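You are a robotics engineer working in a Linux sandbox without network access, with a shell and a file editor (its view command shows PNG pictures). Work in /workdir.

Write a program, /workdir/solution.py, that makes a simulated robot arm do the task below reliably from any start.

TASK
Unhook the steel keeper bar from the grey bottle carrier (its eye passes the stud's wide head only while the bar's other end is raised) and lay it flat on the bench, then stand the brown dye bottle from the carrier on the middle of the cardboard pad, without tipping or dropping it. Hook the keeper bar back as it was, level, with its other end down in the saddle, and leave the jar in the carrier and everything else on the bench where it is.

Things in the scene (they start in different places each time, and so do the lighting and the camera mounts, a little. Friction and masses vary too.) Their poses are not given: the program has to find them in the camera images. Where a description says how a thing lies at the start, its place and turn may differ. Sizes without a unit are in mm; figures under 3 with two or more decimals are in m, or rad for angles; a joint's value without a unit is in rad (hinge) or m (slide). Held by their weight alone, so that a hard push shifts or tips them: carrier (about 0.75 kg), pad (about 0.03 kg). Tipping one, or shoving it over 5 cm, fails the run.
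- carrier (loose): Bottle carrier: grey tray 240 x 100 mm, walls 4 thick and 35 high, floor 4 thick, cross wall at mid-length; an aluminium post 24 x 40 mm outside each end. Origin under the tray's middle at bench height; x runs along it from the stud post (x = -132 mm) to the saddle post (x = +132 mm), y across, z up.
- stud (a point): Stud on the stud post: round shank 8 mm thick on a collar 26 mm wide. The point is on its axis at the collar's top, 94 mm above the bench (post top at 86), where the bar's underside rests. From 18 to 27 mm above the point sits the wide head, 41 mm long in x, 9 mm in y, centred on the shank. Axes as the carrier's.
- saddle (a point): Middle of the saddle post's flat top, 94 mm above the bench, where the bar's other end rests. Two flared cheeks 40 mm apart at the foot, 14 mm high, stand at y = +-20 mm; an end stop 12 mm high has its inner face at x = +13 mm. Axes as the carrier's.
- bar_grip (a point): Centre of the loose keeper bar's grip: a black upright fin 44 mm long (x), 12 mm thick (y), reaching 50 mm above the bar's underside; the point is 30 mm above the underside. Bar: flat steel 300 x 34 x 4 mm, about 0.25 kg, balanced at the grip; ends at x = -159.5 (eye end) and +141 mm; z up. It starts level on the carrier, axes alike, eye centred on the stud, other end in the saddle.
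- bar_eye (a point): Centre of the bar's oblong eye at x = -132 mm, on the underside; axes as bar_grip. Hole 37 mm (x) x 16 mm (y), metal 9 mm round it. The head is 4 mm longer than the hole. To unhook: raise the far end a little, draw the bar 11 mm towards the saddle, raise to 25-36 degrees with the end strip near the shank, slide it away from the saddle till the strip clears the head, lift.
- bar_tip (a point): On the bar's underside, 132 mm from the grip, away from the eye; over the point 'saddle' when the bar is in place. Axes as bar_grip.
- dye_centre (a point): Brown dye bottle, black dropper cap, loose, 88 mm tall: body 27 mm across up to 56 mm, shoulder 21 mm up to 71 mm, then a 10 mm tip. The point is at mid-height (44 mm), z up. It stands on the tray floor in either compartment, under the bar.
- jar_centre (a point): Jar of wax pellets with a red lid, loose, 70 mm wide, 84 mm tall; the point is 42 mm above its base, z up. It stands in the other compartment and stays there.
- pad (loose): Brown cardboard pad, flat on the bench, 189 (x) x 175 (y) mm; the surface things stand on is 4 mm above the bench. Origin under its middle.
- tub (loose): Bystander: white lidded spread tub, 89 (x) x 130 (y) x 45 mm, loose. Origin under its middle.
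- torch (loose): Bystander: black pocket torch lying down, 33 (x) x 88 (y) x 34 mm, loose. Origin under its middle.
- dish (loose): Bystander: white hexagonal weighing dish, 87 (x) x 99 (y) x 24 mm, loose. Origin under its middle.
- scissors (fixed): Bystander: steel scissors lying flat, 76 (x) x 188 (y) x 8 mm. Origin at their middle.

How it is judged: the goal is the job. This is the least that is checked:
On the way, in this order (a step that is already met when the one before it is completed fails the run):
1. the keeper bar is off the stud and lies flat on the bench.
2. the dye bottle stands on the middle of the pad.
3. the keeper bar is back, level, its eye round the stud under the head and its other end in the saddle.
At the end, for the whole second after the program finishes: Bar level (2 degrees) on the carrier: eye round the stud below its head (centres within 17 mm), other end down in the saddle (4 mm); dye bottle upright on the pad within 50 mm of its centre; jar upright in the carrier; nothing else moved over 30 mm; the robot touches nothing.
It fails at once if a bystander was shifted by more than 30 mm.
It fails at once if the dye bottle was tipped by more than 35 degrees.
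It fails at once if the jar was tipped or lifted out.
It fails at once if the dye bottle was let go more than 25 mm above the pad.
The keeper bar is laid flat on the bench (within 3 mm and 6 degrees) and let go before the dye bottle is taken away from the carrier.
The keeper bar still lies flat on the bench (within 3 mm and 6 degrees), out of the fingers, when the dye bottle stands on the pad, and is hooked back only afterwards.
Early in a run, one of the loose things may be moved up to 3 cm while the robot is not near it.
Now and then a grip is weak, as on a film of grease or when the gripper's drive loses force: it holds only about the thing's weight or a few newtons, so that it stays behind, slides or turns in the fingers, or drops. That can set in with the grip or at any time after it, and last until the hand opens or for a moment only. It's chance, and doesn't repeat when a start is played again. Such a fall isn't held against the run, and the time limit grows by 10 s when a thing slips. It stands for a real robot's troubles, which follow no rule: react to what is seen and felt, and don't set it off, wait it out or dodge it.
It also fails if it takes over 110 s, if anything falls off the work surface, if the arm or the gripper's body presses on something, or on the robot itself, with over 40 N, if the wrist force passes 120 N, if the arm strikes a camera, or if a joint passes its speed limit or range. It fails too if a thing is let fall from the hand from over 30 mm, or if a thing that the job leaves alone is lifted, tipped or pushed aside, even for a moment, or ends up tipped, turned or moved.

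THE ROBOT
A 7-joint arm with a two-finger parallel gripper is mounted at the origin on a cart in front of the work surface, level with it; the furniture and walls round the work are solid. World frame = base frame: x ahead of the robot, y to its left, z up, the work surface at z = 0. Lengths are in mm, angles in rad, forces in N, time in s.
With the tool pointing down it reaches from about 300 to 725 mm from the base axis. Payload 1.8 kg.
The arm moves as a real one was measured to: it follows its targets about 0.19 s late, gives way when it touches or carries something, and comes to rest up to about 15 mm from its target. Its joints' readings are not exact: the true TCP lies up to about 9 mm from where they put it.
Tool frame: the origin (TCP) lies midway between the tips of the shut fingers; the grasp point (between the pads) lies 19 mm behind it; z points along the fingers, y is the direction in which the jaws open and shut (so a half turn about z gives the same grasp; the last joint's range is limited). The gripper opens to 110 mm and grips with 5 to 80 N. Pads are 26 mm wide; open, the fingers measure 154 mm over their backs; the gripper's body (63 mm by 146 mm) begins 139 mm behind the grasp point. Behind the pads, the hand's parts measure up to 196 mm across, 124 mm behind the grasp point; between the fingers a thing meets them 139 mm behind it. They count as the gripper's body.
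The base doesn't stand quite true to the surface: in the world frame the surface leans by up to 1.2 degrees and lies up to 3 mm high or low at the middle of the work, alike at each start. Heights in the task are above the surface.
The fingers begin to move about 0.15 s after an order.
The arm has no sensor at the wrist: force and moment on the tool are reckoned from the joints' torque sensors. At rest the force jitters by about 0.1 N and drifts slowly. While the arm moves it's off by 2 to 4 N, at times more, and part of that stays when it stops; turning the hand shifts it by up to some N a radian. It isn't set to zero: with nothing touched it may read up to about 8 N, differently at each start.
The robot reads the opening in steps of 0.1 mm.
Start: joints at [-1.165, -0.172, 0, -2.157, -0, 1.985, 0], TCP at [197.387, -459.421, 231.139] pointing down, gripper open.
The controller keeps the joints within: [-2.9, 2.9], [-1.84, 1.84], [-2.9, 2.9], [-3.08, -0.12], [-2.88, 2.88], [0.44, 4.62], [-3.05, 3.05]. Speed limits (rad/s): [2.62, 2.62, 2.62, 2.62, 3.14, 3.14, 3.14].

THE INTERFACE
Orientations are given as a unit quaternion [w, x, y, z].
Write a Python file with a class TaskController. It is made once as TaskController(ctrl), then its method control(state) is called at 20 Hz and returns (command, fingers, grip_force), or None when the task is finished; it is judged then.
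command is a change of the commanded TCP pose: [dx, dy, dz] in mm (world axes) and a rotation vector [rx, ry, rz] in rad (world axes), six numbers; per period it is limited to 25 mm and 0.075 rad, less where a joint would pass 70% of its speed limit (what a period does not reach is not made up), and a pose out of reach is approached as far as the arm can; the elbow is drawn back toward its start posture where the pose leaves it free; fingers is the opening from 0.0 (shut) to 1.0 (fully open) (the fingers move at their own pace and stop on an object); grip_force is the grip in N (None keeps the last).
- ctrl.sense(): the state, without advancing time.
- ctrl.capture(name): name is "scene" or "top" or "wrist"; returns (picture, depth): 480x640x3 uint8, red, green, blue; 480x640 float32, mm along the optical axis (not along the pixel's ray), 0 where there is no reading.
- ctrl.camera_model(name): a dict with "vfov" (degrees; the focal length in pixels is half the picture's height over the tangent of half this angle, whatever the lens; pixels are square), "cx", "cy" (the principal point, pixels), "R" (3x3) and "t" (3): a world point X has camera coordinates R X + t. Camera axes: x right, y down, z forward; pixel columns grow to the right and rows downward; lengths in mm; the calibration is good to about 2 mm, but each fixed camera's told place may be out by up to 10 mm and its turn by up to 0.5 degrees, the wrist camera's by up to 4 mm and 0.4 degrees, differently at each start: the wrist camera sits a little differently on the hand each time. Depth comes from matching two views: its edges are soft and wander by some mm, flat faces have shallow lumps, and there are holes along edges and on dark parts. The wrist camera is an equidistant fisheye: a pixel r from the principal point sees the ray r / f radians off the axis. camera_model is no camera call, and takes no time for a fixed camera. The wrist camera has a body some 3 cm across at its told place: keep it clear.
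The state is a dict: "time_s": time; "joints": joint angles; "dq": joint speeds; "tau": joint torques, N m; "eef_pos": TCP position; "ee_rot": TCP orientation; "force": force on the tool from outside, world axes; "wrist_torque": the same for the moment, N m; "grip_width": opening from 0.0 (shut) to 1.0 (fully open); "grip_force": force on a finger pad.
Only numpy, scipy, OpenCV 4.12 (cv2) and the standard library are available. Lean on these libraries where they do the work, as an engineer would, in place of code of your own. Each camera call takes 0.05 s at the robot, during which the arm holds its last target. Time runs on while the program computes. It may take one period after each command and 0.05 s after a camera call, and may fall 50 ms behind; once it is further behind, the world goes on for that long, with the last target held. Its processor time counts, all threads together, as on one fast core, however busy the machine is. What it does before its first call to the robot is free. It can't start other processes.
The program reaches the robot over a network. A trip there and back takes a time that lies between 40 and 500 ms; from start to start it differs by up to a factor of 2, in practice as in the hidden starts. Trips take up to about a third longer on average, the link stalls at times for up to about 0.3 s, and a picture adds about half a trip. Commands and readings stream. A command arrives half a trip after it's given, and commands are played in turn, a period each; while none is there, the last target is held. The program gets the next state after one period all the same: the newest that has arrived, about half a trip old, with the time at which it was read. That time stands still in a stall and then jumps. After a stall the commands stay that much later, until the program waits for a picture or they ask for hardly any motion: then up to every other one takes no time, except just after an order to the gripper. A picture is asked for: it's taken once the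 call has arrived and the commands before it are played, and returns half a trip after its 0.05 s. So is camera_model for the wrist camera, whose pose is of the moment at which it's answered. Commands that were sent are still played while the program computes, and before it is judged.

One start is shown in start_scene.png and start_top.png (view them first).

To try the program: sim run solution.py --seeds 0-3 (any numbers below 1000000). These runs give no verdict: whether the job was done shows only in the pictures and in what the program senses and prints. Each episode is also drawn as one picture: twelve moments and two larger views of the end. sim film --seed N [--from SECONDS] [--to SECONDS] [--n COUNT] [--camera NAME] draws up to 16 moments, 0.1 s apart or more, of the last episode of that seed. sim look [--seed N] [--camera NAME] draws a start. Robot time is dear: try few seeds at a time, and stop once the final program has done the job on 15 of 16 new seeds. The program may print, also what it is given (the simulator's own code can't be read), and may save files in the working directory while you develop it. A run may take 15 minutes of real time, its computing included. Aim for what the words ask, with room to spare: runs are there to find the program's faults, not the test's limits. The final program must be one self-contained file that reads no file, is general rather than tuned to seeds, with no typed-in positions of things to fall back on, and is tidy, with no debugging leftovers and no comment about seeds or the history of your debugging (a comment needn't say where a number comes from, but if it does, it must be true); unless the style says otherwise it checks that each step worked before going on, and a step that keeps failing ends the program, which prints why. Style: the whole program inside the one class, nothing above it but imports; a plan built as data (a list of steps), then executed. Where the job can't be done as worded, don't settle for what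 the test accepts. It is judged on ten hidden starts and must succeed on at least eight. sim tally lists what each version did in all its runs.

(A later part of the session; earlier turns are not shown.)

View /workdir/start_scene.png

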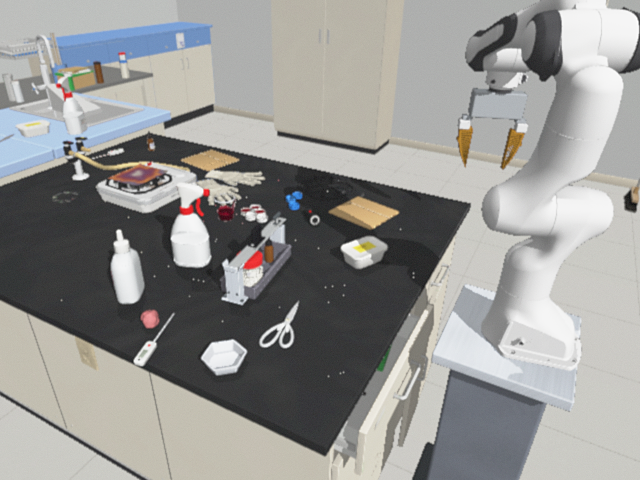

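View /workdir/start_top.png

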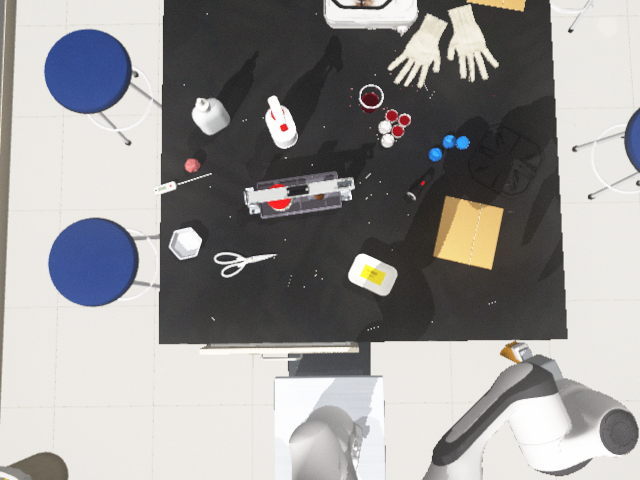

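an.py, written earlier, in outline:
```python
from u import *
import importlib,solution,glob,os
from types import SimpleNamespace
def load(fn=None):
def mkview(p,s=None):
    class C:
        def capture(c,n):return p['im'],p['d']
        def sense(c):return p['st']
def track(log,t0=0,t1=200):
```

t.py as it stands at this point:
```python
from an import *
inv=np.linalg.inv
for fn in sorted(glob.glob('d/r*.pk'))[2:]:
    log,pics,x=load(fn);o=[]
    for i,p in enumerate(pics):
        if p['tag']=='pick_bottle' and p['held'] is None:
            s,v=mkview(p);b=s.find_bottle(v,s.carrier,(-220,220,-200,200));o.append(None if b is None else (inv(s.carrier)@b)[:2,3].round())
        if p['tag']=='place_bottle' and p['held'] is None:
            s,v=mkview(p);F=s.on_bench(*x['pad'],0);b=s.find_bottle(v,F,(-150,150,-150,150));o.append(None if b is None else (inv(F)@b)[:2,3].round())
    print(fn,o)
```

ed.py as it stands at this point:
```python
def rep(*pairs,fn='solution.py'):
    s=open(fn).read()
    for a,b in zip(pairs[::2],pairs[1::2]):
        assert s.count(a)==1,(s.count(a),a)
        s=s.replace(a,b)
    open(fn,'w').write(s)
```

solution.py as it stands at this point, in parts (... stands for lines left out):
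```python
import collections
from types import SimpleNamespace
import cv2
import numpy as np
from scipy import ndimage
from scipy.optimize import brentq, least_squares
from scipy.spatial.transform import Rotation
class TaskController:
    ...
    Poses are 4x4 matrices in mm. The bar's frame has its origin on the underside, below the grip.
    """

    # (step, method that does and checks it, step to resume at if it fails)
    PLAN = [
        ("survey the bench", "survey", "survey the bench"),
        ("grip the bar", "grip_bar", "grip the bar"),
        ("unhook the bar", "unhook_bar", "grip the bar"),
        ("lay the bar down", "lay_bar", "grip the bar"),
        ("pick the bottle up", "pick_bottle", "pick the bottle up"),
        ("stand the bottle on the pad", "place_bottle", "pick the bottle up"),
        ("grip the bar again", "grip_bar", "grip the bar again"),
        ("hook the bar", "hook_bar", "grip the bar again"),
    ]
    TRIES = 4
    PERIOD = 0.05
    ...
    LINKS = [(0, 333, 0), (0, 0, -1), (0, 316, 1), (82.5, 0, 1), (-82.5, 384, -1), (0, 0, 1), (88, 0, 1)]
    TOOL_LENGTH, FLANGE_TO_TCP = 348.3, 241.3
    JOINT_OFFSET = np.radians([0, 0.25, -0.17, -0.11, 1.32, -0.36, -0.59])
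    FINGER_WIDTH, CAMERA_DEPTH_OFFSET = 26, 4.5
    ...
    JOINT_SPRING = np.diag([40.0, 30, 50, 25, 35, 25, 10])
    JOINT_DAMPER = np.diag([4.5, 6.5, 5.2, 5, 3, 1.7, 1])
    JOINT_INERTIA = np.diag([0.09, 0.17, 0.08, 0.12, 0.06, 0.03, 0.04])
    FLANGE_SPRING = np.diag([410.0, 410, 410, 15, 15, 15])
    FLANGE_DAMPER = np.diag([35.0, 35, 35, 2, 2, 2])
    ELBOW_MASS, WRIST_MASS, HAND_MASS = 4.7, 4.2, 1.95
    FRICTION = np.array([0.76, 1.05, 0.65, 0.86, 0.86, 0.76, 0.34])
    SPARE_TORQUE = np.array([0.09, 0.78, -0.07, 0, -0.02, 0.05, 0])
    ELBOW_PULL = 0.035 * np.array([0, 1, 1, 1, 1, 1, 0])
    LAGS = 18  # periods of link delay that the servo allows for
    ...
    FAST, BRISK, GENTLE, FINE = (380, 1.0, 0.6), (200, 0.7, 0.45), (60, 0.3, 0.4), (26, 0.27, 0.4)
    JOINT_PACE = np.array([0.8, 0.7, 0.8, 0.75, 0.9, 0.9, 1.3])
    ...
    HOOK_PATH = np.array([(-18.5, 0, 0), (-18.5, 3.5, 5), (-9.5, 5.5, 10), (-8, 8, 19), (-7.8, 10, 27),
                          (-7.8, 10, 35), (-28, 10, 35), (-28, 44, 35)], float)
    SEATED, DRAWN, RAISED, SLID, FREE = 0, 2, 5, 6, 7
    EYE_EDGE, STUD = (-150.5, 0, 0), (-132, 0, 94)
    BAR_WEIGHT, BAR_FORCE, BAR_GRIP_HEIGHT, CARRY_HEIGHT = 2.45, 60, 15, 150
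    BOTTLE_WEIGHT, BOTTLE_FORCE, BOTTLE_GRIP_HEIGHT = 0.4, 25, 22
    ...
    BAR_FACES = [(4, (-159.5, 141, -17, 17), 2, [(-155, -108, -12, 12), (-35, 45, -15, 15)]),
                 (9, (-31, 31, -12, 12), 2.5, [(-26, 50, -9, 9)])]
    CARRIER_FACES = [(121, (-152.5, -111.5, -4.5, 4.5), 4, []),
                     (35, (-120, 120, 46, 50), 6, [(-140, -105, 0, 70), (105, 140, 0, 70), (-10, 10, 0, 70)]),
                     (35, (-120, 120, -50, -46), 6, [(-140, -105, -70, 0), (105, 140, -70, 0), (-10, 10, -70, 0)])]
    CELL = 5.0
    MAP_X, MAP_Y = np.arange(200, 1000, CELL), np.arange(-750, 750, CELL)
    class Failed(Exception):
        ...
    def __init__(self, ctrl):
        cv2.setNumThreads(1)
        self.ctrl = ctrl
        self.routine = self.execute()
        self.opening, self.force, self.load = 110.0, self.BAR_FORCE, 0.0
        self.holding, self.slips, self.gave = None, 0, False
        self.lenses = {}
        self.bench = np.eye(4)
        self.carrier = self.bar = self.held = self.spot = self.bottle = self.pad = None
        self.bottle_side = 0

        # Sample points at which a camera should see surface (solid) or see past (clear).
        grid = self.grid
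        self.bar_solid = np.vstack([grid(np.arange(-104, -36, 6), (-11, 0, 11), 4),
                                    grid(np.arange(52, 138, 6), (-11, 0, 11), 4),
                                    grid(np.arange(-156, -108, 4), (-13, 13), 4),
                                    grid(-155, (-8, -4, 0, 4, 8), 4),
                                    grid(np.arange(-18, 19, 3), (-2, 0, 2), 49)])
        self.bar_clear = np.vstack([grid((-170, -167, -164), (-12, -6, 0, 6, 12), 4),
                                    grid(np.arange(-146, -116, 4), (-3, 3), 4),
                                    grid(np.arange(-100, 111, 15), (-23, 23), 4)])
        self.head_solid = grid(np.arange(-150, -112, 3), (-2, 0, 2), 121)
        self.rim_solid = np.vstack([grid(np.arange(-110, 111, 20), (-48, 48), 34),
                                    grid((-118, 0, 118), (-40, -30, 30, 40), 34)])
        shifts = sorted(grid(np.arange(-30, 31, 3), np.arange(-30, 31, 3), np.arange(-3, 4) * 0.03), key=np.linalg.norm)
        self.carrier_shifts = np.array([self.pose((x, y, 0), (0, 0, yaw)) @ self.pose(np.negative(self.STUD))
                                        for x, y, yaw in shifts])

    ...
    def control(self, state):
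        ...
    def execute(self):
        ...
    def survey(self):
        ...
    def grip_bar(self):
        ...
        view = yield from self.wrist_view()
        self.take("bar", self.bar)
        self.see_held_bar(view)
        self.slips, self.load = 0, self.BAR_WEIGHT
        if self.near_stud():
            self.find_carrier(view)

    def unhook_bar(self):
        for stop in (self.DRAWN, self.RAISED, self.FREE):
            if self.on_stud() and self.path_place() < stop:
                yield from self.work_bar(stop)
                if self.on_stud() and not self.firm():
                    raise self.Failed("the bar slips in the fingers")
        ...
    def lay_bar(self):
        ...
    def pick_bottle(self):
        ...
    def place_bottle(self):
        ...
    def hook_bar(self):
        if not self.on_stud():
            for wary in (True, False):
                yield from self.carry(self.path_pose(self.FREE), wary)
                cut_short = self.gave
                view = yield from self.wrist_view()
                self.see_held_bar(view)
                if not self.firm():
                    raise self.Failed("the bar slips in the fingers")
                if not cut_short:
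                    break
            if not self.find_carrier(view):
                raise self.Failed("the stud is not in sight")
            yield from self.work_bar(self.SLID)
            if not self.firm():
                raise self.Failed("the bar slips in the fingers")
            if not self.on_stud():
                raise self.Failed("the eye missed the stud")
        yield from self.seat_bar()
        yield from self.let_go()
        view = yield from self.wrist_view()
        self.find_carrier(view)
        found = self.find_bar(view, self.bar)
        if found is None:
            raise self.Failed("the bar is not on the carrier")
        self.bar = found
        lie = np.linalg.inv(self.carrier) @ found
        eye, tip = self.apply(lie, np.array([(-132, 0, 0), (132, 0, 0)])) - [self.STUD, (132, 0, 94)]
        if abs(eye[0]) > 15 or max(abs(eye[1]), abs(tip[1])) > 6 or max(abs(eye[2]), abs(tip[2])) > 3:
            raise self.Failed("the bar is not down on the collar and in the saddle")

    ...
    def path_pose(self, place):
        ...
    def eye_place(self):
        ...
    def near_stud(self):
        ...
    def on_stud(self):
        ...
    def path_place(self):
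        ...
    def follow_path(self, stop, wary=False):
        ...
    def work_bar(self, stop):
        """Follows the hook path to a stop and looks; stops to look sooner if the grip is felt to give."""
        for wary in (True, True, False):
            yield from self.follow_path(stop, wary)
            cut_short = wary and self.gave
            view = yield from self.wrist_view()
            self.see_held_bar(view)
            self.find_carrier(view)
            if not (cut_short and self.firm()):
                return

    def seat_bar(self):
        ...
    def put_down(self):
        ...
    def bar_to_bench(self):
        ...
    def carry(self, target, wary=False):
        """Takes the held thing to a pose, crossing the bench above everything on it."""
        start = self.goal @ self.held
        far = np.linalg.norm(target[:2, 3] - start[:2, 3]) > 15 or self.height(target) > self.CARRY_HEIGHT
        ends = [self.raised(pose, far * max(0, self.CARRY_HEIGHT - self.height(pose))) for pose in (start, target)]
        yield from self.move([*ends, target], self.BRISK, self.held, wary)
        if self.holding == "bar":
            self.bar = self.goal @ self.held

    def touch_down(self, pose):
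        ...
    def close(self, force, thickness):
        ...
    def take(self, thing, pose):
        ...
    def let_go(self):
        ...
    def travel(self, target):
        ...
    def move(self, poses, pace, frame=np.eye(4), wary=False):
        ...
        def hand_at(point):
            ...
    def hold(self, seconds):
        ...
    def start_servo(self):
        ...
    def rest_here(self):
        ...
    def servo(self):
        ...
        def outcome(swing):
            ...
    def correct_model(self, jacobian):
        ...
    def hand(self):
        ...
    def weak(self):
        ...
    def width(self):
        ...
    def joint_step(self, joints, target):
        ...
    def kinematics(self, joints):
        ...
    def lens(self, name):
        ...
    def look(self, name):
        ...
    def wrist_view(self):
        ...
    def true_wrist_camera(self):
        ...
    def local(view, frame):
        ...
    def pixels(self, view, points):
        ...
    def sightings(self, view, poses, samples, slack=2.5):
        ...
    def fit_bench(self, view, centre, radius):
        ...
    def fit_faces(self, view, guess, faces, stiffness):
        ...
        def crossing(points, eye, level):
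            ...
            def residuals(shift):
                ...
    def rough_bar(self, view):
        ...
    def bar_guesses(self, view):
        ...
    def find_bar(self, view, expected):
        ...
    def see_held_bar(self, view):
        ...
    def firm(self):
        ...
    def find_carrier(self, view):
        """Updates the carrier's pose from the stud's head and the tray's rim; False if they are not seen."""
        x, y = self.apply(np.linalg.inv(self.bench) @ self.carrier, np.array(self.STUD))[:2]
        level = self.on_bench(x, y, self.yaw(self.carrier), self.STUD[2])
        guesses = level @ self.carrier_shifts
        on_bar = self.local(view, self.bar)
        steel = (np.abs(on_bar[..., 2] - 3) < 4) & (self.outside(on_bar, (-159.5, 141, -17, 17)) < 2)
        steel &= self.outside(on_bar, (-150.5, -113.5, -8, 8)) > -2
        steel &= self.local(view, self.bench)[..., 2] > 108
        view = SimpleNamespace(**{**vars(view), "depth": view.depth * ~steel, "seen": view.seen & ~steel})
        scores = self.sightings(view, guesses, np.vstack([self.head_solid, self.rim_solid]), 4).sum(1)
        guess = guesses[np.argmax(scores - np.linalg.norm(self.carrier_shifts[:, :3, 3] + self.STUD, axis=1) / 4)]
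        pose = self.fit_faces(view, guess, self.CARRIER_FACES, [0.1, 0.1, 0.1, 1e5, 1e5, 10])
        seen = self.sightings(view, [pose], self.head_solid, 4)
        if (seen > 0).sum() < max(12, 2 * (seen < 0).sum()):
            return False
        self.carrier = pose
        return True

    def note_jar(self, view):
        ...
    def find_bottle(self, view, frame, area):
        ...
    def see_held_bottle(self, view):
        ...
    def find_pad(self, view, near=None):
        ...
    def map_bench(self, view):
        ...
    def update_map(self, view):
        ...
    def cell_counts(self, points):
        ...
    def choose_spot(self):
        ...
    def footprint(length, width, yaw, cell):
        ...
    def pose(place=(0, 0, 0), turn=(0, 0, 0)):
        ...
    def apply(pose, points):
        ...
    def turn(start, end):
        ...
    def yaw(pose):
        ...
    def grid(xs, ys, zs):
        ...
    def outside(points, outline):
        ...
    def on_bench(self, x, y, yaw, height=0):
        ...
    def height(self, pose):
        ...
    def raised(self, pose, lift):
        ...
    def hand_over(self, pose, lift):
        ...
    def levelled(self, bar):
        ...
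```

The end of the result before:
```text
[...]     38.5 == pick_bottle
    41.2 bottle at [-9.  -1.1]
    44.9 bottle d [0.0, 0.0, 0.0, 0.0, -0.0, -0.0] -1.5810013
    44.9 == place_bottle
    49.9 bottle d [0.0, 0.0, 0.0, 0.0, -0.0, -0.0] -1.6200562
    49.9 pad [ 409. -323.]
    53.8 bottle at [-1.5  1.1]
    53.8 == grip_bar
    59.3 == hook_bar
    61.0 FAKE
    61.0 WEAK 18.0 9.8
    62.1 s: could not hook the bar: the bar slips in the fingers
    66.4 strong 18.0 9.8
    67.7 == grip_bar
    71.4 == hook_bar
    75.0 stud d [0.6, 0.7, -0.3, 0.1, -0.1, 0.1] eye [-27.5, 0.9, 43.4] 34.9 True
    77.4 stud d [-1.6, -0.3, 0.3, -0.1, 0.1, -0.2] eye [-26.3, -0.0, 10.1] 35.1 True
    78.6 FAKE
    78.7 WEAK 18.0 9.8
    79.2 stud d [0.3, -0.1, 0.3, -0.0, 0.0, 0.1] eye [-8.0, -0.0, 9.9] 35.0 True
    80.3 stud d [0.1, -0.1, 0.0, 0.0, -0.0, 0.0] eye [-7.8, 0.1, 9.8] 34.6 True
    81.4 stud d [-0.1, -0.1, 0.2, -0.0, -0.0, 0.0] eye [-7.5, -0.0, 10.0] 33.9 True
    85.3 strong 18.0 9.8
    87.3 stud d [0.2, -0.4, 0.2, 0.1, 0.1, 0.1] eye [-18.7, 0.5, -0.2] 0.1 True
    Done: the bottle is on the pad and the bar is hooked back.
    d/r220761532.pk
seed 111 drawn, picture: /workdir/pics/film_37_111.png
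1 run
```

```bash
cd /workdir; cat > t.py <<'E'
from an import *
inv=np.linalg.inv
U=pickle._Unpickler(open('d/r220543449.pk','rb'))
try:U.load()
except Exception as e:print(repr(e)[:80])
pics=[v for v in U.memo.values() if isinstance(v,dict) and 'im' in v and 'd' in v];print(len(pics))
pickle.dump(([],pics[15:],{}),open('d/s108.pk','wb'));ims=[]
for i,p in enumerate(pics):
    if p['tag'] not in('hook_bar','unhook_bar'):continue
    s,v=mkview(p);s.bar=s.hand@s.held;s.see_held_bar(v);c=s.carrier;e=s.eye_place();r=s.find_carrier(v)
    print(i,p['st']['time_s'],e,r,(inv(c@s.pose(s.STUD))@s.carrier@s.pose(s.STUD))[:3,3],[(s.sightings(v,[s.carrier],s.head_solid,4)==k).sum() for k in (1,0,-1)])
    if e[0][2]>35:
        z=s.local(v,s.bench)[...,2];zc=cv2.applyColorMap(np.clip((z-70)*2.5,0,255).astype('u1'),cv2.COLORMAP_TURBO);zc[~v.seen]=0
        ims.append(np.vstack([cv2.resize(a[:130,275:360],None,fx=4,fy=4,interpolation=0) for a in (p['im'][...,::-1],zc)]))
cv2.imwrite('m.png',np.hstack(ims))
E
python3 t.py
```

View /workdir/m.png

```text
EOFError()
30
4 7.425 (array([-9.37,  0.1 ,  4.74]), np.float64(9.885266502946575)) True [ 0.14 -0.2   0.35] [np.int64(38), np.int64(1), np.int64(0)]
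5 9.4583 (array([-9.03, -0.03,  6.2 ]), np.float64(23.136913010208687)) True [-0.52  0.1   0.17] [np.int64(39), np.int64(0), np.int64(0)]
6 11.375 (array([-7.51, -0.1 , 10.29]), np.float64(35.15380440725979)) True [0.46 0.14 0.46] [np.int64(39), np.int64(0), np.int64(0)]
7 14.575 (array([-28.09,   0.01,  45.1 ]), np.float64(34.943243021740265)) True [ 0.66 -0.    0.19] [np.int64(39), np.int64(0), np.int64(0)]
20 52.4417 (array([ -58.74, -139.47,    3.47]), np.float64(-0.024564422889361396)) True [-1.14 -3.62 -1.31] [np.int64(39), np.int64(0), np.int64(0)]
21 54.55 (array([-26.91,  -0.45,  43.42]), np.float64(35.14561325233349)) True [ 0.77  0.05 -0.07] [np.int64(36), np.int64(1), np.int64(2)]
22 56.975 (array([-27.98,   0.11,   8.68]), np.float64(34.974039257253985)) True [-2.55 -0.13 -0.79] [np.int64(24), np.int64(15), np.int64(0)]
23 59.575 (array([ -58.1 , -139.43,  -70.67]), np.float64(-0.05406123811731557)) True [  0.92 -24.52  -0.84] [np.int64(39), np.int64(0), np.int64(0)]
26 68.55 (array([-27.88,  -0.09,  42.51]), np.float64(34.899671779039735)) False [ 0.  0. -0.] [np.int64(0), np.int64(0), np.int64(39)]
27 71.275 (array([ -58.01, -139.14,  -71.94]), np.float64(0.0775325700033513)) True [  0.76 -24.46  -0.82] [np.int64(39), np.int64(0), np.int64(0)]
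```

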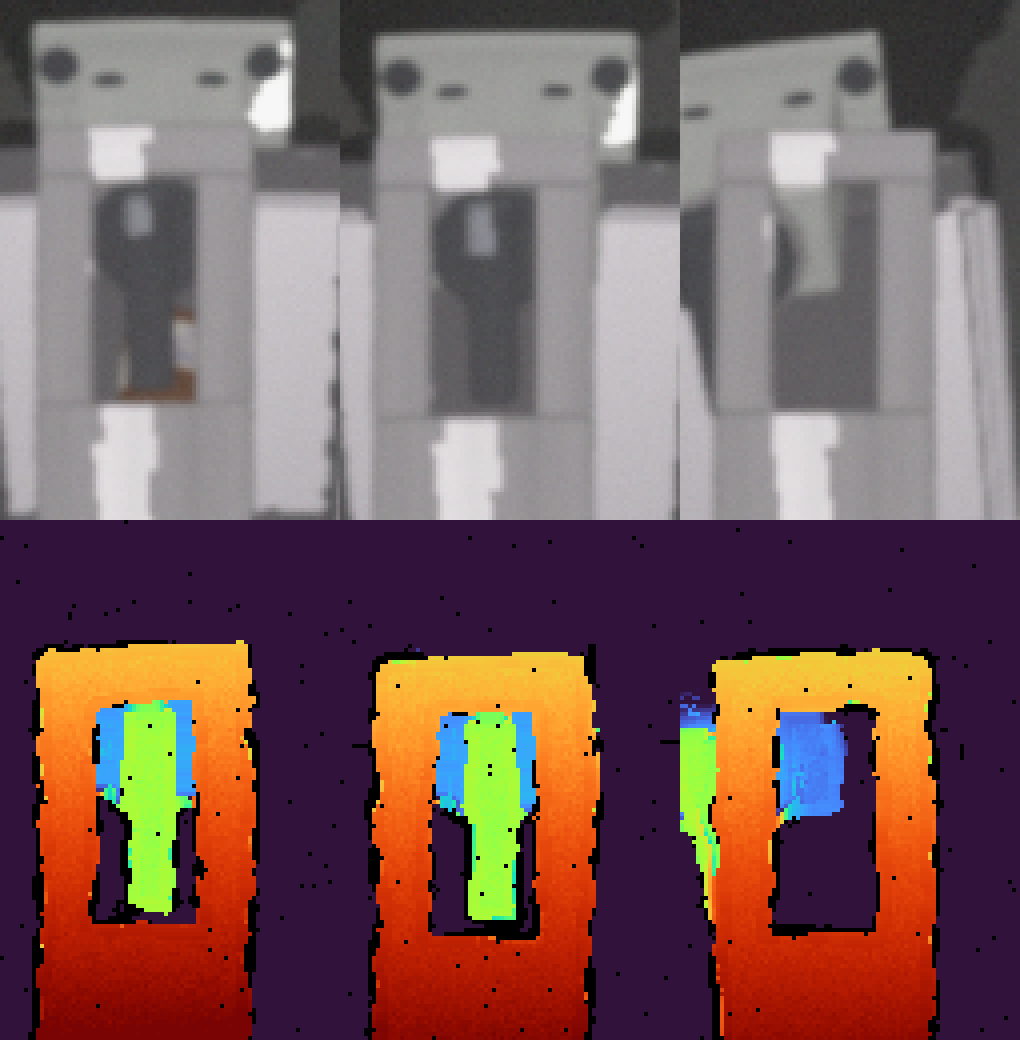

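```bash
cd /workdir; python3 - <<'E'
from ed import rep
s=open('solution.py').read()
def between(a,b):
    i=s.index(a);return s[i:s.index(b,i)]
rep("""        start = self.goal @ self.held
        far =""","""        if self.holding == "bar" and self.near_stud():
            too_low = self.HOOK_PATH[self.FREE, 1] - self.eye_place()[0][2]
            if too_low > 5:
                yield from self.move([self.raised(self.goal, too_low + 3)], self.GENTLE)
        start = self.goal @ self.held
        far =""",
between("            for wary in (True, False):\n                yield from self.carry","            yield from self.work_bar(self.SLID)"),'''            for wary in (True, False, False):
                yield from self.carry(self.path_pose(self.FREE), wary)
                view = yield from self.wrist_view()
                self.see_held_bar(view)
                if not self.firm():
                    raise self.Failed("the bar slips in the fingers")
                if self.find_carrier(view) and np.linalg.norm(self.eye_place()[0][:2] - self.FREE_XY) < 6:
                    break
            else:
                raise self.Failed("the stud is not seen below the eye")
'''.replace("self.eye_place()[0][:2] - self.FREE_XY","self.eye_place()[0] - above_stud").replace("            for wary","            above_stud = np.insert(self.HOOK_PATH[self.FREE, :2], 1, 0)\n            for wary"),
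"""            yield from self.follow_path(stop, wary)
""","""            wary = wary and self.firm()
            yield from self.follow_path(stop, wary)
""",
"""        seen = self.sightings(view, [pose], self.head_solid, 4)
        if (seen > 0).sum() < max(12, 2 * (seen < 0).sum()):
            return False
        self.carrier = pose
        return True
""","""        head, rim = (self.sightings(view, [pose], samples, 4) for samples in (self.head_solid, self.rim_solid))
        head_seen, rim_seen = ((seen > 0).sum() >= max(12, 2 * (seen < 0).sum()) for seen in (head, rim))
        if head_seen or rim_seen:
            self.carrier = pose
        return head_seen
""","from the stud's head and the tray's rim; False if they are not seen.","from the stud's head and the tray's rim; False if the head is not seen.",
"np.arange(-3, 4) * 0.03), key","np.arange(-5, 6) * 0.03), key")
rep("s.pics.append(dict(name=name,im=c.r[0],d=c.r[1]","s.pics.append(dict(name=name,im=c.r[0] if len(s.pics)<27 else c.r[0][::2,::2].copy(),d=c.r[1] if len(s.pics)<27 else None",fn='wrap.txt')
E
awk 'length>120{print FILENAME": "FNR}' solution.py
cat > t.py <<'E'
from an import *
import time
inv=np.linalg.inv
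pics=load('d/s108.pk')[1]
for p in pics:
    if p['tag']!='hook_bar':continue
    s,v=mkview(p);s.bar=s.hand@s.held;s.see_held_bar(v);c=s.carrier;t=time.time();r=s.find_carrier(v);D=inv(c@s.pose(s.STUD))@s.carrier@s.pose(s.STUD)
    print(p['st']['time_s'],r,D[:3,3],np.degrees(s.yaw(D)).round(1),[(s.sightings(v,[s.carrier],s.rim_solid,4)==k).sum() for k in (1,0,-1)],time.time()-t)
E
OMP_NUM_THREADS=1 python3 t.py
```

```text
52.4417 True [-1.14 -3.62 -1.31] 0.3 [np.int64(19), np.int64(14), np.int64(3)] 0.18218064308166504
54.55 True [ 0.77  0.05 -0.07] -0.0 [np.int64(23), np.int64(11), np.int64(2)] 0.0969231128692627
56.975 True [-2.55 -0.13 -0.79] -0.1 [np.int64(25), np.int64(10), np.int64(1)] 0.12188529968261719
59.575 True [  0.92 -24.49  -0.68] 6.8 [np.int64(18), np.int64(13), np.int64(5)] 0.1344759464263916
68.55 False [  1.35 -19.9    1.26] 6.3 [np.int64(21), np.int64(11), np.int64(4)] 0.14944744110107422
71.275 True [  0.8  -24.66  -0.99] 6.8 [np.int64(19), np.int64(14), np.int64(3)] 0.14580917358398438
```

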